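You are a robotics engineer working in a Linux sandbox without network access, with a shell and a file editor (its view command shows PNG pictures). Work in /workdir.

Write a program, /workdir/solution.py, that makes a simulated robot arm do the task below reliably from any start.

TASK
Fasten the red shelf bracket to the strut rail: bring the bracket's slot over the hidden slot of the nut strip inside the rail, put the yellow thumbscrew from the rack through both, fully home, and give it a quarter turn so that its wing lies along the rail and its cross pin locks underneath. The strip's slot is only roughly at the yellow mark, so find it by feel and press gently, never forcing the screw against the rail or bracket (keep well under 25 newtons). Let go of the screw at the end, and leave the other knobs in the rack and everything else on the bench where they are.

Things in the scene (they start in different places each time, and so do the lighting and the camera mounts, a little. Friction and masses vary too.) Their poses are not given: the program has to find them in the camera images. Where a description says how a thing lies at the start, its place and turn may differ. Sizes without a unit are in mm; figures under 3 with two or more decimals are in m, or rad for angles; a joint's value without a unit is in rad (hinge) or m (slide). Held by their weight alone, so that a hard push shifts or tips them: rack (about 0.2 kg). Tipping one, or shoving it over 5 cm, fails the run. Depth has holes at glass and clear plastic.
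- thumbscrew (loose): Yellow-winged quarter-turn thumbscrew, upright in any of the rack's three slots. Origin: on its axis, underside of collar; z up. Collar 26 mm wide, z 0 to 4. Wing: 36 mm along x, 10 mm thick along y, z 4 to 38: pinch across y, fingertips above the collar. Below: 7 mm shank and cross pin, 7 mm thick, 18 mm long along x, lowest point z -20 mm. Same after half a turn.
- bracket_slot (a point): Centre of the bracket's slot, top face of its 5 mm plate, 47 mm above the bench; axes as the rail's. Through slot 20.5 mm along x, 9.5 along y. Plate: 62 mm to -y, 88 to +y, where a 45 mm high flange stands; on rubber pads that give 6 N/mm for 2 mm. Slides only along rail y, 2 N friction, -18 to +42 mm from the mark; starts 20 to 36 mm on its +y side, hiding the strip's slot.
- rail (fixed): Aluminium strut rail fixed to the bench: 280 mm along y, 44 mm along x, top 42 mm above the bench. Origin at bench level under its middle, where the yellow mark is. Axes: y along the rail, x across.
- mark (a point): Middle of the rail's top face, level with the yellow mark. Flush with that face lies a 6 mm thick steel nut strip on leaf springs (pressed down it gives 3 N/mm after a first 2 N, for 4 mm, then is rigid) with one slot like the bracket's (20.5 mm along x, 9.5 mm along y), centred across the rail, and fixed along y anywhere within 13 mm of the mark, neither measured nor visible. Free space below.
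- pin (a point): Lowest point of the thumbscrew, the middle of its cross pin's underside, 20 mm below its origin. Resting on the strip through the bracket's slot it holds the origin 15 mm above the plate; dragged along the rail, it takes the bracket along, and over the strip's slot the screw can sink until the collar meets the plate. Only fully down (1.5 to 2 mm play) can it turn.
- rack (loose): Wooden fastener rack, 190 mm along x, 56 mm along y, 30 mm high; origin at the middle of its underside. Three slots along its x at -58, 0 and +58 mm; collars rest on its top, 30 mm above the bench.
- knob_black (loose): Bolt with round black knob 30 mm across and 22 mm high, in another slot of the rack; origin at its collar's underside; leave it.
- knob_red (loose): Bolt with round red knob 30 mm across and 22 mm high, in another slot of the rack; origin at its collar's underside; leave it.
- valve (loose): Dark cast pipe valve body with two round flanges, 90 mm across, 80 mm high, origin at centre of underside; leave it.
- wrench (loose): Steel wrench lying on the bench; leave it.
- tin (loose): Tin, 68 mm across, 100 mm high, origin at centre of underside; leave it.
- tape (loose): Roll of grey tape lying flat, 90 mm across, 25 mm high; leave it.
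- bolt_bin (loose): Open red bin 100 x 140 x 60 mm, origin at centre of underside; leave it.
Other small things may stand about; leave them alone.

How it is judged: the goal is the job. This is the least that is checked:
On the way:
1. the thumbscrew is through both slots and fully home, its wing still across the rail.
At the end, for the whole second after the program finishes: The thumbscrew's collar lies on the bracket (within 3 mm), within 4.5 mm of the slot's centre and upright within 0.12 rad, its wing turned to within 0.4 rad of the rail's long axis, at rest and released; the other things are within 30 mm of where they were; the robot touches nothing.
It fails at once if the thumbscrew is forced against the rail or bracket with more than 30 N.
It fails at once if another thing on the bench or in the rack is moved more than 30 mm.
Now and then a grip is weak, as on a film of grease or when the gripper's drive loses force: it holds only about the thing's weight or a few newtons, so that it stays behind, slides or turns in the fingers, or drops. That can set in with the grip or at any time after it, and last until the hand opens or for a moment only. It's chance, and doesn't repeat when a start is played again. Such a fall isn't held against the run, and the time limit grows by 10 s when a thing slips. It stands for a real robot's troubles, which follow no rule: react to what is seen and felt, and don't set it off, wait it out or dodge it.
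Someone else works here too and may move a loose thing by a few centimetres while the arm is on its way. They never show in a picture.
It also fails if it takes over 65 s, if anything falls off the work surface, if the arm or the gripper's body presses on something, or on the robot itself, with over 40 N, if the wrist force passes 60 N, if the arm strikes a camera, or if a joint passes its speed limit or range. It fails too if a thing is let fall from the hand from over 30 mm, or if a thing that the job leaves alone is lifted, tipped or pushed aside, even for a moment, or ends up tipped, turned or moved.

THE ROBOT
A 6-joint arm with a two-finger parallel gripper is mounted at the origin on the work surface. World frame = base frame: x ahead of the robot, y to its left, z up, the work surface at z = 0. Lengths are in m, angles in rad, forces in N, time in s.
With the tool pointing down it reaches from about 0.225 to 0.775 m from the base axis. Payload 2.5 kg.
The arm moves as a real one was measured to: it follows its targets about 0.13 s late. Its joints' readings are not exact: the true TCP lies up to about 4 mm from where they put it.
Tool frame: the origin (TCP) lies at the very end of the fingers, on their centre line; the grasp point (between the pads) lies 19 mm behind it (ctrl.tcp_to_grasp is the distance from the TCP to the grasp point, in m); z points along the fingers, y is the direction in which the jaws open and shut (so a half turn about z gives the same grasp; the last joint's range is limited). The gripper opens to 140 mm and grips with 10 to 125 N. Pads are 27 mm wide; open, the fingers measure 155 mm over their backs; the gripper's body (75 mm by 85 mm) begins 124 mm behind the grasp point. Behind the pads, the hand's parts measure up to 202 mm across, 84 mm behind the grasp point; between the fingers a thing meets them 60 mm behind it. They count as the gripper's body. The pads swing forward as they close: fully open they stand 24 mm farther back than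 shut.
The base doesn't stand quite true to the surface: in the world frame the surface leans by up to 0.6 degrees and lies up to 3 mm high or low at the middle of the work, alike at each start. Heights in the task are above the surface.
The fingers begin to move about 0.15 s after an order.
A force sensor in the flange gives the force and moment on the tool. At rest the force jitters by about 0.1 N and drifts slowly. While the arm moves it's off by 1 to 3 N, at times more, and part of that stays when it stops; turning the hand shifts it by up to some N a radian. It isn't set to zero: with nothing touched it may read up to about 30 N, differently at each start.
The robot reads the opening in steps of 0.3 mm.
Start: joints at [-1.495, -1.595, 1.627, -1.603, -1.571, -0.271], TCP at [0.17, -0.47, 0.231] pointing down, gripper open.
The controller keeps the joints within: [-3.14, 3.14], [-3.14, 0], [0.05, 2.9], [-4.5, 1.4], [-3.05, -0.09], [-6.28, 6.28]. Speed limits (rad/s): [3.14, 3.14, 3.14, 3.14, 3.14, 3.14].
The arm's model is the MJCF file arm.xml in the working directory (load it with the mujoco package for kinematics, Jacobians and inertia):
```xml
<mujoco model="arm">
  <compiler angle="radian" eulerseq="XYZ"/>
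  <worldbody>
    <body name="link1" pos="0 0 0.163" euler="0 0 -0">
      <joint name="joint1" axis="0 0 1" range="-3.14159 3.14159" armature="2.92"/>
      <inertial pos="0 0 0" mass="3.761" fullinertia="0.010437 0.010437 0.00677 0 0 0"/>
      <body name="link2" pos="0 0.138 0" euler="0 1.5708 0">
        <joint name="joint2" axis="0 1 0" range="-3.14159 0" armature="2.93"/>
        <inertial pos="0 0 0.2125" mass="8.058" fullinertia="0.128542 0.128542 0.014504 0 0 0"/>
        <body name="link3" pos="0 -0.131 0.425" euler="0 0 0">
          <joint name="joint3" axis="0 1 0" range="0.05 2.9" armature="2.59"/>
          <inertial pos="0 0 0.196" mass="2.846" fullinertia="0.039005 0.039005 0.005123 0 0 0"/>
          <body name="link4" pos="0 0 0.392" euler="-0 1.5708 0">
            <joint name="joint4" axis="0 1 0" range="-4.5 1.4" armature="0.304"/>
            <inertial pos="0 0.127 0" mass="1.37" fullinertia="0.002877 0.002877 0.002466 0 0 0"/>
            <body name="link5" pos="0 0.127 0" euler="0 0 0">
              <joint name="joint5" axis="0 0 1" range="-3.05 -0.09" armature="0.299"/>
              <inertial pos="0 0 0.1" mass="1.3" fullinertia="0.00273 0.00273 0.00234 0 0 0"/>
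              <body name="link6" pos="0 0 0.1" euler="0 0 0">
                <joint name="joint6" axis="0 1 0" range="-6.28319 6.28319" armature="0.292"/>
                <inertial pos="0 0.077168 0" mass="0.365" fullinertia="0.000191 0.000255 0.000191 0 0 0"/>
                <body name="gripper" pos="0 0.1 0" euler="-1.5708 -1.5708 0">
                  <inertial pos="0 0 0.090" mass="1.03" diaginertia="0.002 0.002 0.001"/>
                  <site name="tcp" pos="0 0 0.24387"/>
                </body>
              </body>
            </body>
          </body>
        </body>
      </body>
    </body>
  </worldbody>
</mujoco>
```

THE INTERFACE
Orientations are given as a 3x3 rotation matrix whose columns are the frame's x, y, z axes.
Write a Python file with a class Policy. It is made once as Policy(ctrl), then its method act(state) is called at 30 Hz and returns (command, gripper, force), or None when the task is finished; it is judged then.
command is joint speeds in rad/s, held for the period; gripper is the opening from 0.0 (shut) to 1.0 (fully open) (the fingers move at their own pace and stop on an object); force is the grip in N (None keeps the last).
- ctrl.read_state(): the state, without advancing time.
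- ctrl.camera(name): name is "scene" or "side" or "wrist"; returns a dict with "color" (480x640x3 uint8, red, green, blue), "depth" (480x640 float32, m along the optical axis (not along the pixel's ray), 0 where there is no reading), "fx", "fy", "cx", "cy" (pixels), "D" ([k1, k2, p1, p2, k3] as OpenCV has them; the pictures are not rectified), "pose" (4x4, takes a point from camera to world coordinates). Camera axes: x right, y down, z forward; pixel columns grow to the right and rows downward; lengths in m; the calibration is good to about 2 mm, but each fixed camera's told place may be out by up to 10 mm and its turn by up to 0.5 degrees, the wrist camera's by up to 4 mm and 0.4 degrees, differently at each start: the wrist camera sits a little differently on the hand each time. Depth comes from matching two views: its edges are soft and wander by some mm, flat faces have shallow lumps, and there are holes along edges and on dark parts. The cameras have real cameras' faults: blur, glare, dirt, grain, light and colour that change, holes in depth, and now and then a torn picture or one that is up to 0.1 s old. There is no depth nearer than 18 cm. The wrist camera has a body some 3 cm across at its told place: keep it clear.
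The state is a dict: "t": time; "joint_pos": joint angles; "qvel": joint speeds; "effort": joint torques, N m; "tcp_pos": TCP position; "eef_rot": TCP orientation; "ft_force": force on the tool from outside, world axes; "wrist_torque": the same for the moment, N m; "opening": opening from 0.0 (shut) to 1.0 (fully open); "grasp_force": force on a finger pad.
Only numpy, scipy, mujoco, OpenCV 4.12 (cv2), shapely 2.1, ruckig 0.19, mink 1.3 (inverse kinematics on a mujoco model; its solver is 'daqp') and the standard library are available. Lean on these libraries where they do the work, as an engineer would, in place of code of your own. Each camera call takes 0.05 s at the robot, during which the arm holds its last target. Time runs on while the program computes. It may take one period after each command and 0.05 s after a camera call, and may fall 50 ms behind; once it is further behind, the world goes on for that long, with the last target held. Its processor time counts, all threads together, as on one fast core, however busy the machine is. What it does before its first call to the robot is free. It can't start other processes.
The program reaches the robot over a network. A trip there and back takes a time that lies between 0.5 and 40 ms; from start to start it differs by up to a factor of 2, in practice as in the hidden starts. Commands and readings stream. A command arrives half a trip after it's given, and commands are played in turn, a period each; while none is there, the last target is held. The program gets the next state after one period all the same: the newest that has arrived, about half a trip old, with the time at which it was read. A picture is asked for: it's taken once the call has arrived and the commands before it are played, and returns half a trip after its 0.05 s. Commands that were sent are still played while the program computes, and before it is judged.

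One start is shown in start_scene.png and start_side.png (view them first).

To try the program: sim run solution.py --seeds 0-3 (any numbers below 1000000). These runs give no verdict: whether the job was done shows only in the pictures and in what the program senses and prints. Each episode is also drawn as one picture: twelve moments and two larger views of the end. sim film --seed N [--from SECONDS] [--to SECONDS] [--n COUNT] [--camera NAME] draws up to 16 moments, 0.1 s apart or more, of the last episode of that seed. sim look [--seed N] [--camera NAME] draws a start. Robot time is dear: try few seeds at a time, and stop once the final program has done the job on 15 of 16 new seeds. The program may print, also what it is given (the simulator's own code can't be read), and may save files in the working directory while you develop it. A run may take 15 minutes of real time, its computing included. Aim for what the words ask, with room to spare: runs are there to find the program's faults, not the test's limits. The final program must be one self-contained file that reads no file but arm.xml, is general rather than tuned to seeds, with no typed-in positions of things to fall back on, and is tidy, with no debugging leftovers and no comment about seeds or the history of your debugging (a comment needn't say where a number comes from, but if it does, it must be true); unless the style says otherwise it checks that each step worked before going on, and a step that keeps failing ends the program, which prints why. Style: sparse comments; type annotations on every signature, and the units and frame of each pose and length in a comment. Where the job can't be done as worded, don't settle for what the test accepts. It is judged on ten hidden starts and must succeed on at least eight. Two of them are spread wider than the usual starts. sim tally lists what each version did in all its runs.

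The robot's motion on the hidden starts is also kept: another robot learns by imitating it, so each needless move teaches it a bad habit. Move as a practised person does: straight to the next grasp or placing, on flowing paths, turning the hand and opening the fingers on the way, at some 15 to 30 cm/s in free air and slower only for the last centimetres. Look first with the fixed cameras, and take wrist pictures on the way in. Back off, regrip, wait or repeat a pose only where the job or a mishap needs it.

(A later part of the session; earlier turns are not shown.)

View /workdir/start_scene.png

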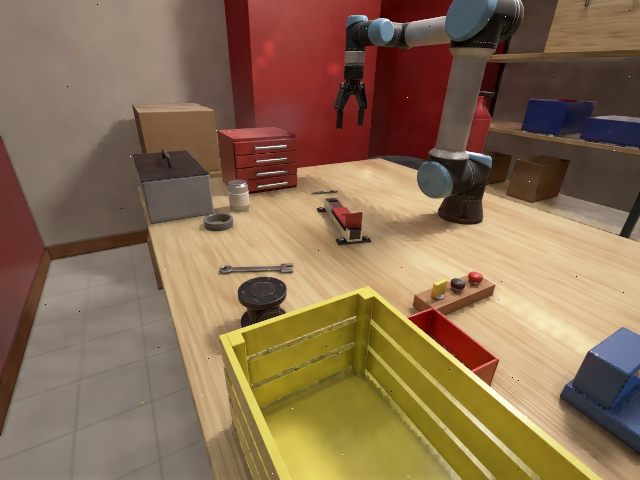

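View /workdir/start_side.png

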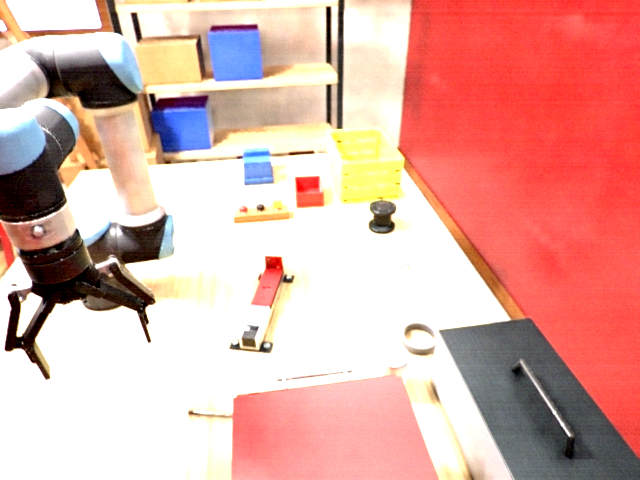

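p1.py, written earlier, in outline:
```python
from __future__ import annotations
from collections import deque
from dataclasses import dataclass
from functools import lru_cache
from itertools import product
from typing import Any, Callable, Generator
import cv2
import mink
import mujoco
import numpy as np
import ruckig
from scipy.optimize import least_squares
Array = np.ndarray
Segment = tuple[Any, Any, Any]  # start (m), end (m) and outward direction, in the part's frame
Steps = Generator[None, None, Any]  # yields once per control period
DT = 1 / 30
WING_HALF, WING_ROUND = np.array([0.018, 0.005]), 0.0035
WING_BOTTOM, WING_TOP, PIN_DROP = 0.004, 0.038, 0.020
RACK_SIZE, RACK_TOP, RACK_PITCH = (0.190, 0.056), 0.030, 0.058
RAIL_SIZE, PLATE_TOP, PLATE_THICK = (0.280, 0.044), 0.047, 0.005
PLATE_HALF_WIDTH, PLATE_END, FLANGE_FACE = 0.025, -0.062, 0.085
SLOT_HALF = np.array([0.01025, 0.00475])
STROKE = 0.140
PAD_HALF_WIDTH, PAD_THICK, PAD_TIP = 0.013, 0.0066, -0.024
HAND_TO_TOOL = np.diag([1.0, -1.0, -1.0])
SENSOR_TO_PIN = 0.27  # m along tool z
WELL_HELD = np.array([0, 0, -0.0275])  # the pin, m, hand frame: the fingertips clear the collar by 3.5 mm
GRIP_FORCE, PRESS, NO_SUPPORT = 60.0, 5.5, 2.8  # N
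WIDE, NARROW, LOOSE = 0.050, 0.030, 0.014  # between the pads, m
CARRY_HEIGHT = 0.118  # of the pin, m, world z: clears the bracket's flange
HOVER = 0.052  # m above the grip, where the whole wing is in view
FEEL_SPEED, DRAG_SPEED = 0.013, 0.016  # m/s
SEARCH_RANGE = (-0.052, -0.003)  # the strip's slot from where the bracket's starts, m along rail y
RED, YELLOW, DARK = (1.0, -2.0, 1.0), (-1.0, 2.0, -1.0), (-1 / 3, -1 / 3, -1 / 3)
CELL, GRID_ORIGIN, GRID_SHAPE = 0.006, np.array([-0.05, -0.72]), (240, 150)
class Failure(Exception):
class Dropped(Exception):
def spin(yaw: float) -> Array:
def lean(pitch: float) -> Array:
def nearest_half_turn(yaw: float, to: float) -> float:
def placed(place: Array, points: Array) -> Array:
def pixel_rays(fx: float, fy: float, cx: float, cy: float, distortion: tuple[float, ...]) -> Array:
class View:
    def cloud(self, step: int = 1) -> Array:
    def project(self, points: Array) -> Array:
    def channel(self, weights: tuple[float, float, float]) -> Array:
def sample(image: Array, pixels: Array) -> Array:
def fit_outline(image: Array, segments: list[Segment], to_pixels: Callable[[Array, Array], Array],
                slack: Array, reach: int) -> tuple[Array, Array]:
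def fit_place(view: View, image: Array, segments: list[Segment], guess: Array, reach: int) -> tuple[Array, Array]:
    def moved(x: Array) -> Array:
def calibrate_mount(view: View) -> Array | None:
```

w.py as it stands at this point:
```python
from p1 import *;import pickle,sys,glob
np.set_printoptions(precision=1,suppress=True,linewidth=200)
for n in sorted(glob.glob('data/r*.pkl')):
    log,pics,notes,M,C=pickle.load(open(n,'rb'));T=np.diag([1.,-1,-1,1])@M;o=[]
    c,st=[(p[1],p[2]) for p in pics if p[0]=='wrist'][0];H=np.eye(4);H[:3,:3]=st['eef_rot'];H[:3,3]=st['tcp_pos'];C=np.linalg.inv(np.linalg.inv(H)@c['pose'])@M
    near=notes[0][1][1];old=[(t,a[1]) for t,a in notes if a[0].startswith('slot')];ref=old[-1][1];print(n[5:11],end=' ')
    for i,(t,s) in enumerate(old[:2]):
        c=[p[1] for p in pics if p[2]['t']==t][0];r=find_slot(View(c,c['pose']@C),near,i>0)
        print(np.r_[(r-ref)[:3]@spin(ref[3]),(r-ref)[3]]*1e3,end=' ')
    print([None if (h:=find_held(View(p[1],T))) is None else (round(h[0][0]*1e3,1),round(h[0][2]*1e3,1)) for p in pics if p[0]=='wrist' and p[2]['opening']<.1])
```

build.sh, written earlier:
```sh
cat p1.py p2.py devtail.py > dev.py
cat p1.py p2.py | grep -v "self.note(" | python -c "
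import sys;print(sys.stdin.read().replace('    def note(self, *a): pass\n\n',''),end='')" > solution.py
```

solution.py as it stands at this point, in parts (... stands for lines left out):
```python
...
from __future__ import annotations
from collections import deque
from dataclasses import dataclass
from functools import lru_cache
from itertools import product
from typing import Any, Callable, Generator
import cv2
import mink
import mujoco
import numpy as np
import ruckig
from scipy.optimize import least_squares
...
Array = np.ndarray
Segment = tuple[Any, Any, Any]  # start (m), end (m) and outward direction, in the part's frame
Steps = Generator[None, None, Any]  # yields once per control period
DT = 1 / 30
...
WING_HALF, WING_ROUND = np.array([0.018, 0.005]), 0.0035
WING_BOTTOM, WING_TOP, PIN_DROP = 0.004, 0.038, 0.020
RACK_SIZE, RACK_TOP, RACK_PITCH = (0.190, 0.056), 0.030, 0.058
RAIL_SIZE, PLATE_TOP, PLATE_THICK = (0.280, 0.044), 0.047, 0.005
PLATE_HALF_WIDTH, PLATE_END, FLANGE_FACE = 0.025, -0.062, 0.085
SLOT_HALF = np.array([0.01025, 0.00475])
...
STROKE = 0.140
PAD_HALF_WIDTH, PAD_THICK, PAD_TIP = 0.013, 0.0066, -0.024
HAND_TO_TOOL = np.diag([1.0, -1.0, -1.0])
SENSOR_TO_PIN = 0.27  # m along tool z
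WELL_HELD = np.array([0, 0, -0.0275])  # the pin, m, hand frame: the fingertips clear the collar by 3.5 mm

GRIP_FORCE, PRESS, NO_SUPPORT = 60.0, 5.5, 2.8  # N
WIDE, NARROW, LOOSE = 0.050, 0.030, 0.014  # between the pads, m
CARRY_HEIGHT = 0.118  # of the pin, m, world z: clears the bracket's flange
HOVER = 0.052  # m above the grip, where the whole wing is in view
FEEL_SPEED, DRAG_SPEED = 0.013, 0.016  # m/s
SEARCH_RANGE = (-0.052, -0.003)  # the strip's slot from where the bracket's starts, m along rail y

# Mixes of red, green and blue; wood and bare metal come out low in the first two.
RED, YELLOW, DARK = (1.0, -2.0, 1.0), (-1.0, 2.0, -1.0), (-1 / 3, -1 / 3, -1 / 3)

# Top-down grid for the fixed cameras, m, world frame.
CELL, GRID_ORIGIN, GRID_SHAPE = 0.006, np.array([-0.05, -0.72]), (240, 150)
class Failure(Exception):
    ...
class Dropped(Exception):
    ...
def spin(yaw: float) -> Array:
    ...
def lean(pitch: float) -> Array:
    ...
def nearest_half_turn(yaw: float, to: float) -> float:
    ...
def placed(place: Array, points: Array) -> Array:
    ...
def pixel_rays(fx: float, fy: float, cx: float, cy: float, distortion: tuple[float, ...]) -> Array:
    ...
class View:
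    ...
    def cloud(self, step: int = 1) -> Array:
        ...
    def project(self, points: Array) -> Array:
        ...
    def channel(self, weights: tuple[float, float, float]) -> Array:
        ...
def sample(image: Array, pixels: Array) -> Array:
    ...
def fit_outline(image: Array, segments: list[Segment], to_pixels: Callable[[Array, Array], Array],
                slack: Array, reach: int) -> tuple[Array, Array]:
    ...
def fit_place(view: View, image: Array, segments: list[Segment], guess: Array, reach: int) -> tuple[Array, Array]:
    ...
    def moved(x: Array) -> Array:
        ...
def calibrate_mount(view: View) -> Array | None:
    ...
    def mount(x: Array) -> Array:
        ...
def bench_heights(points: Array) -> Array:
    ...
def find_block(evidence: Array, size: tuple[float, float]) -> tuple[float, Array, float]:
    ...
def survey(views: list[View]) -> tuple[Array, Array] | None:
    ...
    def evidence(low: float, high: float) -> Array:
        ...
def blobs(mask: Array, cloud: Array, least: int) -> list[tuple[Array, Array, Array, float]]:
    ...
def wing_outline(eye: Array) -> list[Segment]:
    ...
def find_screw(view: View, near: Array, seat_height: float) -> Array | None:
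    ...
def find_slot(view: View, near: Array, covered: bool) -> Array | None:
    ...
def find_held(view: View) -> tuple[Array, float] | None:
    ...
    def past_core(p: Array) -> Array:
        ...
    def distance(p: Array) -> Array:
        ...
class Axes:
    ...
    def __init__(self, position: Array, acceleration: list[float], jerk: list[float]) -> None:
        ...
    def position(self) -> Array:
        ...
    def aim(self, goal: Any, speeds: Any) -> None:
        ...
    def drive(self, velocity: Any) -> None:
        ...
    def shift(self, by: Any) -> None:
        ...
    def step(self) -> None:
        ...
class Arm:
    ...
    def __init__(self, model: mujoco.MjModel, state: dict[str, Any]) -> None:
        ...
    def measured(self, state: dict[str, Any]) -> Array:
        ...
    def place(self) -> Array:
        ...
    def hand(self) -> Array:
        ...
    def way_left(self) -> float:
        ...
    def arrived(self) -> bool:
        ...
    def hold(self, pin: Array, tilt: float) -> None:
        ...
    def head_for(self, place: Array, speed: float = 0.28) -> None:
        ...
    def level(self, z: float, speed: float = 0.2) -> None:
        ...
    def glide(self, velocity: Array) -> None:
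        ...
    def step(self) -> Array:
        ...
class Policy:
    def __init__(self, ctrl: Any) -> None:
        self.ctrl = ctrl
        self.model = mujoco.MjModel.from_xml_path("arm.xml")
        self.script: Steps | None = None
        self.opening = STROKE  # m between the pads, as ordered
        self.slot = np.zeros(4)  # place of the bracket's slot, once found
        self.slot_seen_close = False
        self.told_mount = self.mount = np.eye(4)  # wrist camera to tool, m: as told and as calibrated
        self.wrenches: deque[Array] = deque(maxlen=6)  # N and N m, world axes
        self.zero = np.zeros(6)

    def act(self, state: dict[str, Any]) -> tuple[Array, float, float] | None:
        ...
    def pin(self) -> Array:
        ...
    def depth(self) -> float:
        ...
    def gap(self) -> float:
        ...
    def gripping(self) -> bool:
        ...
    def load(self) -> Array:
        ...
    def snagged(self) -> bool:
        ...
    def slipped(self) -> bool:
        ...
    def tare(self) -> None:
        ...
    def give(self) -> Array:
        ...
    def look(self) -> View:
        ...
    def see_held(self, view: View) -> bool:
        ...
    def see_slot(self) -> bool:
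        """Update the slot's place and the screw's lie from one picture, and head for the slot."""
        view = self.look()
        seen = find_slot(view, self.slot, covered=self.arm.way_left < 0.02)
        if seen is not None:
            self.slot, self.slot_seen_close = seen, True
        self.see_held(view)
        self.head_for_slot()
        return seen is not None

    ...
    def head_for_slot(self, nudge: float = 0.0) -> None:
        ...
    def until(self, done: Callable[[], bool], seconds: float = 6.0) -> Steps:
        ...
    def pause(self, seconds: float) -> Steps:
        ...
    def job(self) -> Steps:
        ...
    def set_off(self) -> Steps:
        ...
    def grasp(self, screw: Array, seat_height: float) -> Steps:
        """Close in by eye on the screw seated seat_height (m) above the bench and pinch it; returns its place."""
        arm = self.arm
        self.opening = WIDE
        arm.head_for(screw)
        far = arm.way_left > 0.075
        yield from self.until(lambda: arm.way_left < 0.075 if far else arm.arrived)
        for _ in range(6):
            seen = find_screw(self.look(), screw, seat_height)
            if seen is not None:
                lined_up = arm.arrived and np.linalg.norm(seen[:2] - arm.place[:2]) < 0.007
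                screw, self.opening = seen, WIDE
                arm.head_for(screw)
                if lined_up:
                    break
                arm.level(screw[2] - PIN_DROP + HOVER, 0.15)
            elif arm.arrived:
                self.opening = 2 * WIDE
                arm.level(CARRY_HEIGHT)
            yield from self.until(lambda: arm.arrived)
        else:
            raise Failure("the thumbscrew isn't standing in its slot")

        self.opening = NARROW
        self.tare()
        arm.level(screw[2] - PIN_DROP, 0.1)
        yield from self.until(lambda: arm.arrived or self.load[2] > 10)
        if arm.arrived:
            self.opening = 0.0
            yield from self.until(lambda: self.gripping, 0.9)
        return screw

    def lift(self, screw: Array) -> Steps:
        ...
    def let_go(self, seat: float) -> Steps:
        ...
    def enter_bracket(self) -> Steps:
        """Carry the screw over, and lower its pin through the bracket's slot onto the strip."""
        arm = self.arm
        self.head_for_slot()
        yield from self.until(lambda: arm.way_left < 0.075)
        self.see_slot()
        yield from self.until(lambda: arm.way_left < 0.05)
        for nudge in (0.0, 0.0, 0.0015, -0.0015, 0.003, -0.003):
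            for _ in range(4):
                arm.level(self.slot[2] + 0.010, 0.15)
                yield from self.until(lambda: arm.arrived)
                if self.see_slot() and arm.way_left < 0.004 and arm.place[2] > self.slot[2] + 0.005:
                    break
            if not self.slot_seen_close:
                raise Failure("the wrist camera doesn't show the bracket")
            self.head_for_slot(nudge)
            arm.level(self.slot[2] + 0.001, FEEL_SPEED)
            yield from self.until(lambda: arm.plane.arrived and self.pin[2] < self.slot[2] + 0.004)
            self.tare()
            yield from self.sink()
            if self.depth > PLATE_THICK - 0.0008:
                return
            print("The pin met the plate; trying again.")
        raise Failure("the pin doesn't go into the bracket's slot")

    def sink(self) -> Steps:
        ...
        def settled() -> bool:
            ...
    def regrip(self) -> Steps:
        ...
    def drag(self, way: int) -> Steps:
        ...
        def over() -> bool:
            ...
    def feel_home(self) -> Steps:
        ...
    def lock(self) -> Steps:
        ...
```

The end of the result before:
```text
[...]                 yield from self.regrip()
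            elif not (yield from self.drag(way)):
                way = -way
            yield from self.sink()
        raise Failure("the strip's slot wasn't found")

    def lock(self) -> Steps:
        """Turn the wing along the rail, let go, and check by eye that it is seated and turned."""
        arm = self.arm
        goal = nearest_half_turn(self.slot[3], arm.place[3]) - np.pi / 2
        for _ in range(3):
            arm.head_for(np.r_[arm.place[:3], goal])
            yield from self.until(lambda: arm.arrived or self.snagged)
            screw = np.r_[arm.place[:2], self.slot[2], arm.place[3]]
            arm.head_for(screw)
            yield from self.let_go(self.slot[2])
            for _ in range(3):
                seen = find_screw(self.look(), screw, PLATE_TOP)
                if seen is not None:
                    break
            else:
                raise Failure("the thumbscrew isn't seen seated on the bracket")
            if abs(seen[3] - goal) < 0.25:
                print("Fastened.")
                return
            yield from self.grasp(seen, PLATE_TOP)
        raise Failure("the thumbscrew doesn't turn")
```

```bash
cd /workdir; python - <<'E'
s=open('p2.py').read()
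def rep(a,b):
    global s
    assert a in s,a
    s=s.replace(a,b)
rep("        self.slot_seen_close = False\n","        self.slot_lowest = -np.inf  # m, world z, bounded by its first sighting from the wrist\n")
rep("            self.slot, self.slot_seen_close = seen, True\n","            seen[2] = max(seen[2], self.slot_lowest)\n            self.slot, self.slot_lowest = seen, max(self.slot_lowest, seen[2] - HEIGHT_SCATTER)\n")
rep("bounded by its first sighting from the wrist","as the wrist pictures so far bound it")
rep("if not self.slot_seen_close:","if np.isinf(self.slot_lowest):")
rep("        far = arm.way_left > 0.075\n","        lowest = -np.inf  # of the collar, m, world z\n        far = arm.way_left > 0.075\n")
rep("                screw, self.opening = seen, WIDE\n","                seen[2] = max(seen[2], lowest)\n                screw, lowest, self.opening = seen, max(lowest, seen[2] - HEIGHT_SCATTER), WIDE\n")
open('p2.py','w').write(s)
s=open('p1.py').read()
rep("FEEL_SPEED, DRAG","HEIGHT_SCATTER = 0.002  # m; a sighting lower than earlier ones by more is put down to a stale picture\nFEEL_SPEED, DRAG")
open('p1.py','w').write(s)
E
sh build.sh; grep -n "note\|dbg" solution.py; sim run solution.py --seeds 100-107
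```

```text
seed 100: ran (16.4 s, 0.17 s of it while the program computed)
  peaks (forces smoothed over 0.04 s; joint_speed as a share of its limit): {'wrist_N': 8.29, 'joint_speed': 0.47}
  printed:
    Fastened.
seed 101: ran (15.09 s, 0.16 s of it while the program computed)
  peaks (forces smoothed over 0.04 s; joint_speed as a share of its limit): {'wrist_N': 9.28, 'joint_speed': 0.47}
  printed:
    Fastened.
seed 102: ran (16.47 s, 0.13 s of it while the program computed)
  peaks (forces smoothed over 0.04 s; joint_speed as a share of its limit): {'wrist_N': 7.72, 'joint_speed': 0.47}
  printed:
    Fastened.
seed 103: ran (22.71 s, 0.18 s of it while the program computed)
  peaks (forces smoothed over 0.04 s; joint_speed as a share of its limit): {'wrist_N': 7.54, 'joint_speed': 0.47}
  printed:
    The grip slipped while lifting; putting the thumbscrew back.
    Fastened.
seed 104: ran (15.5 s, 0.17 s of it while the program computed)
  peaks (forces smoothed over 0.04 s; joint_speed as a share of its limit): {'wrist_N': 9.83, 'joint_speed': 0.47}
  printed:
    Fastened.
seed 105: ran (16.77 s, 0.17 s of it while the program computed)
  peaks (forces smoothed over 0.04 s; joint_speed as a share of its limit): {'wrist_N': 8.58, 'joint_speed': 0.47}
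  printed:
    Fastened.
seed 106: ran (16.26 s, 0.15 s of it while the program computed)
  peaks (forces smoothed over 0.04 s; joint_speed as a share of its limit): {'wrist_N': 8.47, 'joint_speed': 0.47}
  printed:
    Fastened.
seed 107: ran (16.87 s, 0.23 s of it while the program computed)
  peaks (forces smoothed over 0.04 s; joint_speed as a share of its limit): {'wrist_N': 8.13, 'joint_speed': 0.47}
  printed:
    Fastened.
seed 100 drawn, picture: /workdir/pics/film_46_100.png
seed 101 drawn, picture: /workdir/pics/film_46_101.png
seed 102 drawn, picture: /workdir/pics/film_46_102.png
seed 103 drawn, picture: /workdir/pics/film_46_103.png
seed 104 drawn, picture: /workdir/pics/film_46_104.png
seed 105 drawn, picture: /workdir/pics/film_46_105.png
seed 106 drawn, picture: /workdir/pics/film_46_106.png
seed 107 drawn, picture: /workdir/pics/film_46_107.png
8 run
```

```bash
cd /workdir; sim run solution.py --seeds 108-115 | grep -v drawn; python - <<'E'
import cv2,glob,numpy as np
ims=[]
for s in range(100,116):
    im=cv2.imread(sorted(glob.glob(f'pics/film_*_{s}.png'))[-1]);w=im[675:,:600];c=cv2.resize(w[110:390,190:450],None,fx=1.4,fy=1.4);cv2.putText(c,str(s),(5,25),0,.8,(255,255,255),2);ims.append(c)
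cv2.imwrite('a.png',np.vstack([np.hstack(ims[i:i+4]) for i in range(0,16,4)]))
E
sim tally; sim film --seed 103 --from 4 --to 13 --n 16 --camera wrist
```

View /workdir/a.png

```text
seed 108: ran (16.32 s, 0.18 s of it while the program computed)
  peaks (forces smoothed over 0.04 s; joint_speed as a share of its limit): {'wrist_N': 7.77, 'joint_speed': 0.47}
  printed:
    Fastened.
seed 109: ran (25.99 s, 0.21 s of it while the program computed)
  peaks (forces smoothed over 0.04 s; joint_speed as a share of its limit): {'wrist_N': 8.69, 'joint_speed': 0.47}
  printed:
    The grip slipped while lifting; putting the thumbscrew back.
    The grip slipped while lifting; putting the thumbscrew back.
    Fastened.
seed 110: ran (15.02 s, 0.23 s of it while the program computed)
  peaks (forces smoothed over 0.04 s; joint_speed as a share of its limit): {'wrist_N': 8.79, 'joint_speed': 0.47}
  printed:
    Fastened.
seed 111: ran (16.33 s, 0.26 s of it while the program computed)
  peaks (forces smoothed over 0.04 s; joint_speed as a share of its limit): {'wrist_N': 8.96, 'joint_speed': 0.47}
  printed:
    Fastened.
seed 112: ran (15.65 s, 0.17 s of it while the program computed)
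  peaks (forces smoothed over 0.04 s; joint_speed as a share of its limit): {'wrist_N': 7.76, 'joint_speed': 0.47}
  printed:
    Fastened.
seed 113: ran (14.21 s, 0.17 s of it while the program computed)
  peaks (forces smoothed over 0.04 s; joint_speed as a share of its limit): {'wrist_N': 8.15, 'joint_speed': 0.47}
  printed:
    Fastened.
seed 114: ran (15.67 s, 0.2 s of it while the program computed)
  peaks (forces smoothed over 0.04 s; joint_speed as a share of its limit): {'wrist_N': 7.86, 'joint_speed': 0.47}
  printed:
    Fastened.
seed 115: ran (16.29 s, 0.19 s of it while the program computed)
  peaks (forces smoothed over 0.04 s; joint_speed as a share of its limit): {'wrist_N': 7.54, 'joint_speed': 0.47}
  printed:
    Fastened.
8 run
version 1, grab.py: 8 runs, on seeds 0-7; peak wrist force 0 N, highest fall 0 mm, largest shift of a thing to be left alone 0 mm
version 2, ex1.py: 4 runs, on seeds 0-3; peak wrist force 2 N, highest fall 0 mm, largest shift of a thing to be left alone 0 mm
version 3, dev.py: 2 runs, on seeds 0-1; peak wrist force 8 N, highest fall 0 mm, largest shift of a thing to be left alone 0 mm
version 4, dev.py: 6 runs, on seeds 2-7; peak wrist force 10 N, highest fall 0 mm, largest shift of a thing to be left alone 0 mm
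version 5, dev.py: 12 runs, on seeds 8-19; peak wrist force 10 N, highest fall 0 mm, largest shift of a thing to be left alone 0 mm
version 6, inj.py: 6 runs, on seeds 0-5; peak wrist force 11 N, highest fall 0 mm, largest shift of a thing to be left alone 0 mm
version 7, solution.py as it stands: 16 runs, on seeds 100-115; peak wrist force 10 N, highest fall 2 mm, largest shift of a thing to be left alone 0 mm
picture: /workdir/pics/part_0_103.png
```

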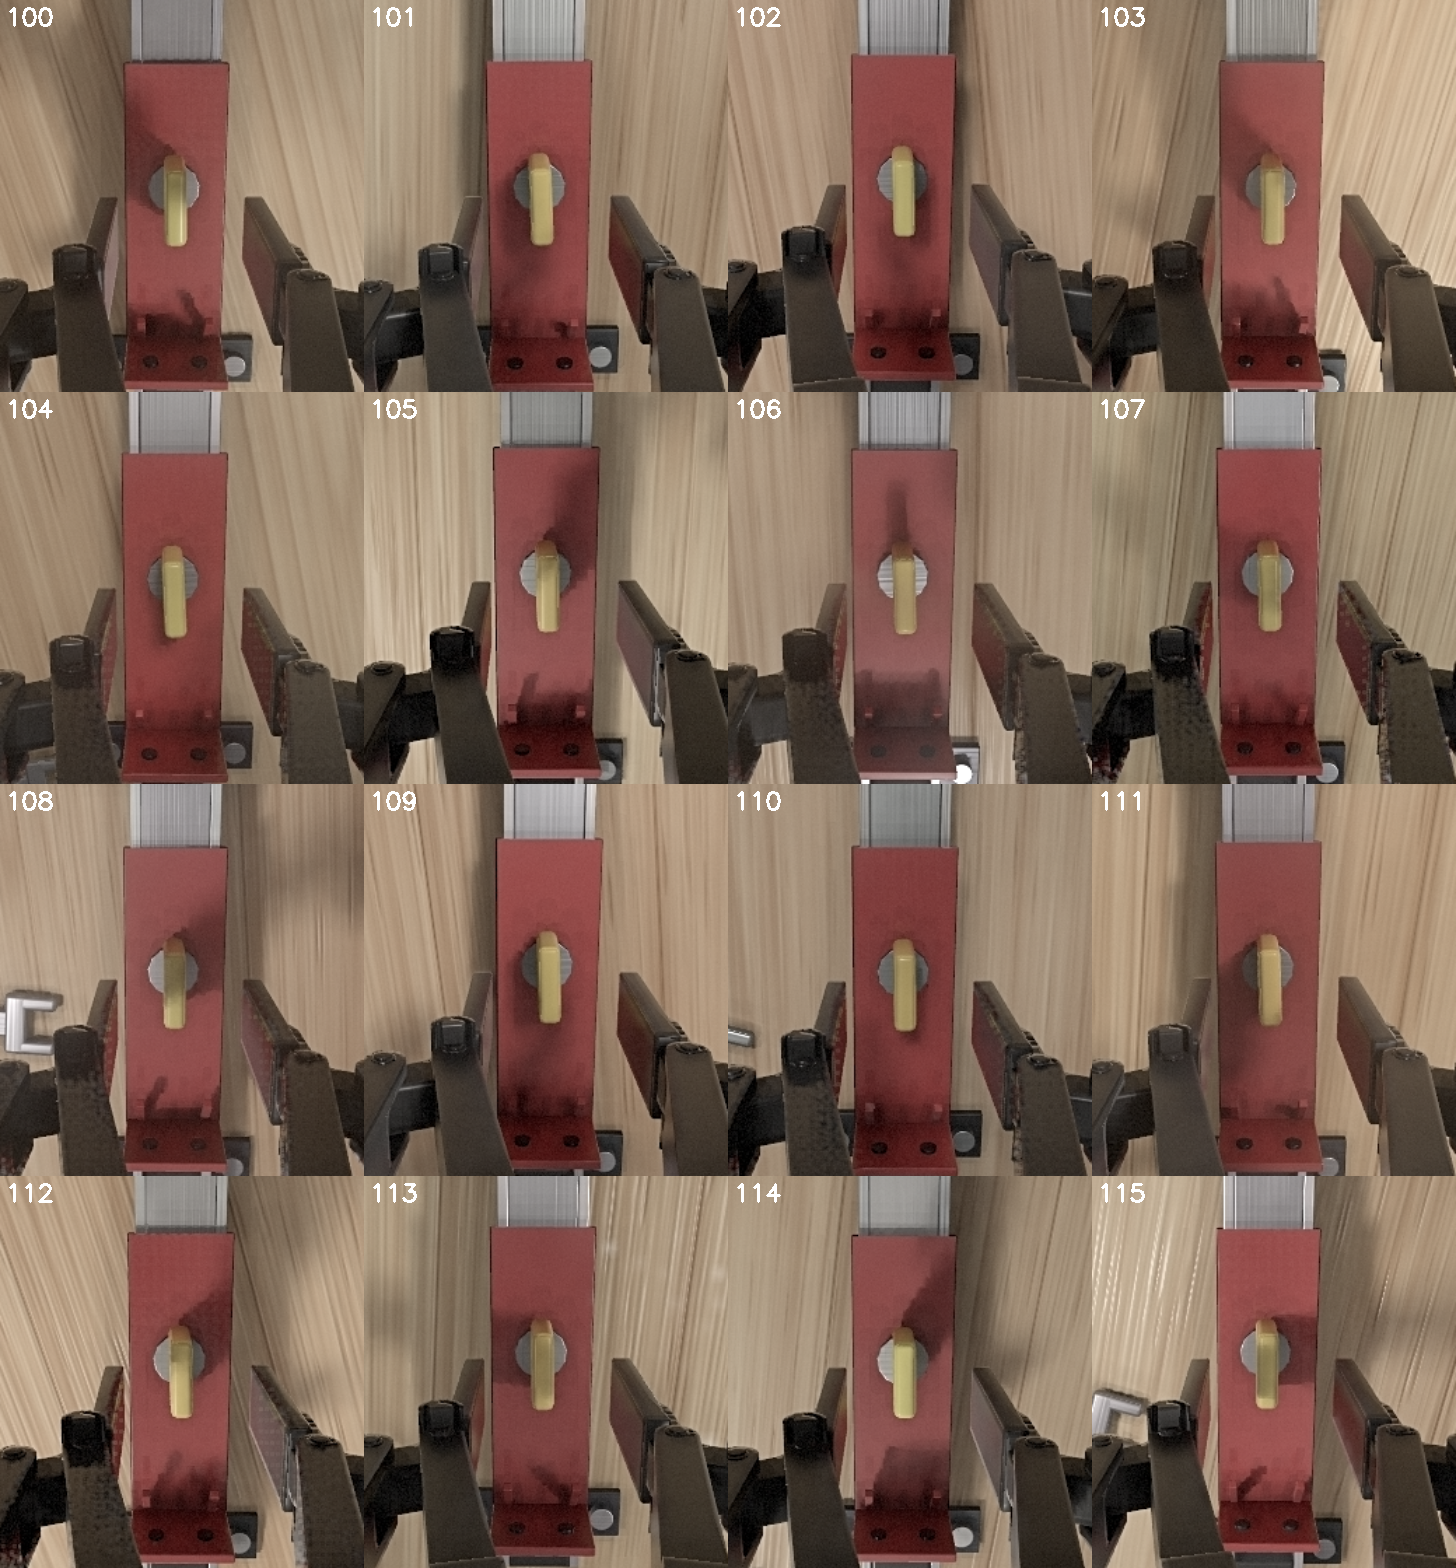

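```bash
cd /workdir; (sim run dev.py --seeds 103; sim run dev.py --seeds 109) | sed 's/np.float..//g;s/array//g' | grep -v "drawn\|printed"
```

View /workdir/pics/part_0_103.png

```text
seed 103: ran (17.62 s, 0.16 s of it while the program computed)
  peaks (forces smoothed over 0.04 s; joint_speed as a share of its limit): {'wrist_N': 7.96, 'joint_speed': 0.47}
    0.00 survey [ 0.4348 -0.2468  0.047   0.2618] [0.605 0.255 0.03  0.   ]
    0.00 mount [ 0.0019 -0.0011  0.0011]
    3.28 screw [ 0.6187  0.2461  0.028  -0.0795]
    3.97 screw [ 0.6179  0.2454  0.028  -0.0632]
    5.38 held (([ 0.    ,  0.    , -0.0277]), (0.0)) 0.00792 60.53462862968445
    7.27 slot [ 0.4448 -0.2502  0.0473  0.2074]
    7.27 held (([ 0.    ,  0.    , -0.0278]), (0.0)) 0.00792 60.53060173988342
    8.09 slot [ 0.445  -0.2517  0.0473  0.2105]
    8.09 held (([ 0.    ,  0.    , -0.0278]), (0.0)) 0.00792 60.51437973976135
    9.68 held (([ 0.    ,  0.    , -0.0278]), (0.0)) 0.00792 61.32300853729248
    9.68 sunk 0.006711570910251957 [-1.2903  1.2324  6.7944] 6
    12.53 drag True -0.04179141351621771 [0.2176 0.8661 2.1755]
    13.99 held (([ 0.    ,  0.    , -0.0279]), (0.0)) 0.00792 61.38989567756653
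    13.99 sunk 0.020944861196109752 [-2.6509  2.1331  8.3121] 6
    15.47 turned True [-2.796   2.6114  6.9478]
    16.27 final [ 0.4543 -0.2942  0.0473 -1.3665] [-0.0001  0.0001  0.     -0.0062] -0.006220424617763287
    Fastened.
    LOG r87212
1 run
seed 109: ran (15.76 s, 0.12 s of it while the program computed)
  peaks (forces smoothed over 0.04 s; joint_speed as a share of its limit): {'wrist_N': 8.67, 'joint_speed': 0.47}
    0.00 survey [ 0.4357 -0.0323  0.047  -0.0873] [ 0.601   0.141   0.03   -0.1745]
    0.00 mount [-0.0011 -0.0034  0.002 ]
    2.88 screw [ 0.6106  0.1354  0.0271 -0.1605]
    3.60 screw [ 0.6088  0.1344  0.0269 -0.173 ]
    5.02 held (([ 0.    ,  0.    , -0.0272]), (0.0)) 0.00792 60.482858419418335
    5.83 slot [ 0.4396 -0.0406  0.0457 -0.1134]
    5.83 held (([ 0.    ,  0.    , -0.0273]), (0.0)) 0.00792 60.48415660858154
    6.68 slot [ 0.4388 -0.0419  0.0462 -0.1071]
    6.68 held (([ 0.    ,  0.    , -0.0271]), (0.0)) 0.00792 60.48241138458252
    8.21 held (([ 0.    ,  0.    , -0.0272]), (0.0)) 0.00792 61.15990161895752
    8.21 sunk 0.006303366705431052 [-1.6342  0.6063  6.9739] 6
    10.66 drag True -0.035289791294111396 [0.4729 0.3161 2.4474]
    12.12 held (([ 0.    ,  0.    , -0.0272]), (0.0)) 0.00792 61.406575441360474
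    12.12 sunk 0.02046525727612676 [-2.0025  2.7861  8.8689] 6
    13.61 turned True [0.3517 5.7982 5.7528]
    14.41 final [ 0.4355 -0.0783  0.0464 -1.6572] [0.0003 0.0005 0.0002 0.0207] 0.020674738194240927
    Fastened.
    LOG r23988
1 run
```

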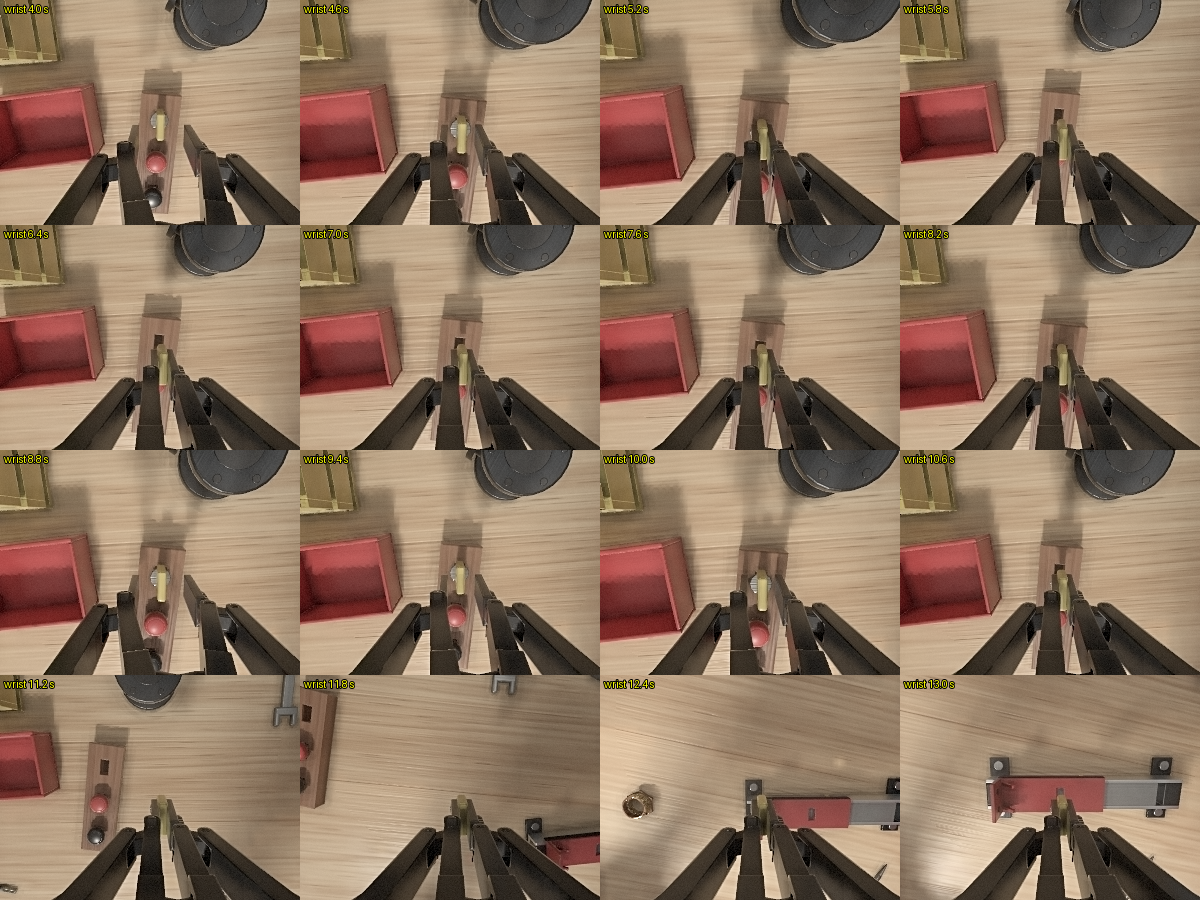

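```bash
cd /workdir; cat > w.py <<'E'
import p1;from p1 import *;import pickle
np.set_printoptions(precision=1,suppress=True,linewidth=200)
ls=p1.least_squares;last=[None]
def f(*a,**k):last[0]=ls(*a,**k);return last[0]
p1.least_squares=f
for n in('r87212','r23988'):
    log,pics,notes,M,C=pickle.load(open(f'data/{n}.pkl','rb'));T=np.diag([1.,-1,-1,1])@M;o=[]
    for p in pics:
        if p[0]=='wrist' and p[2]['opening']<.1:find_held(View(p[1],T));o.append(last[0].x*1e3)
    print(n,np.array(o).T)
E
python w.py; ls pics | grep 109
```

```text
r87212 [[ 0.3  0.4  0.4  0.3  0.8]
 [13.3 13.2 13.2 13.2 13.1]
 [34.1 16.5 26.9 25.8 16.3]]
r23988 [[ 0.   0.4  0.   0.4  0.2]
 [13.8 13.7 13.9 13.8 13.8]
 [22.4 22.3 34.1 32.6 29.5]]
film_54_109.png
film_56_109.png
```

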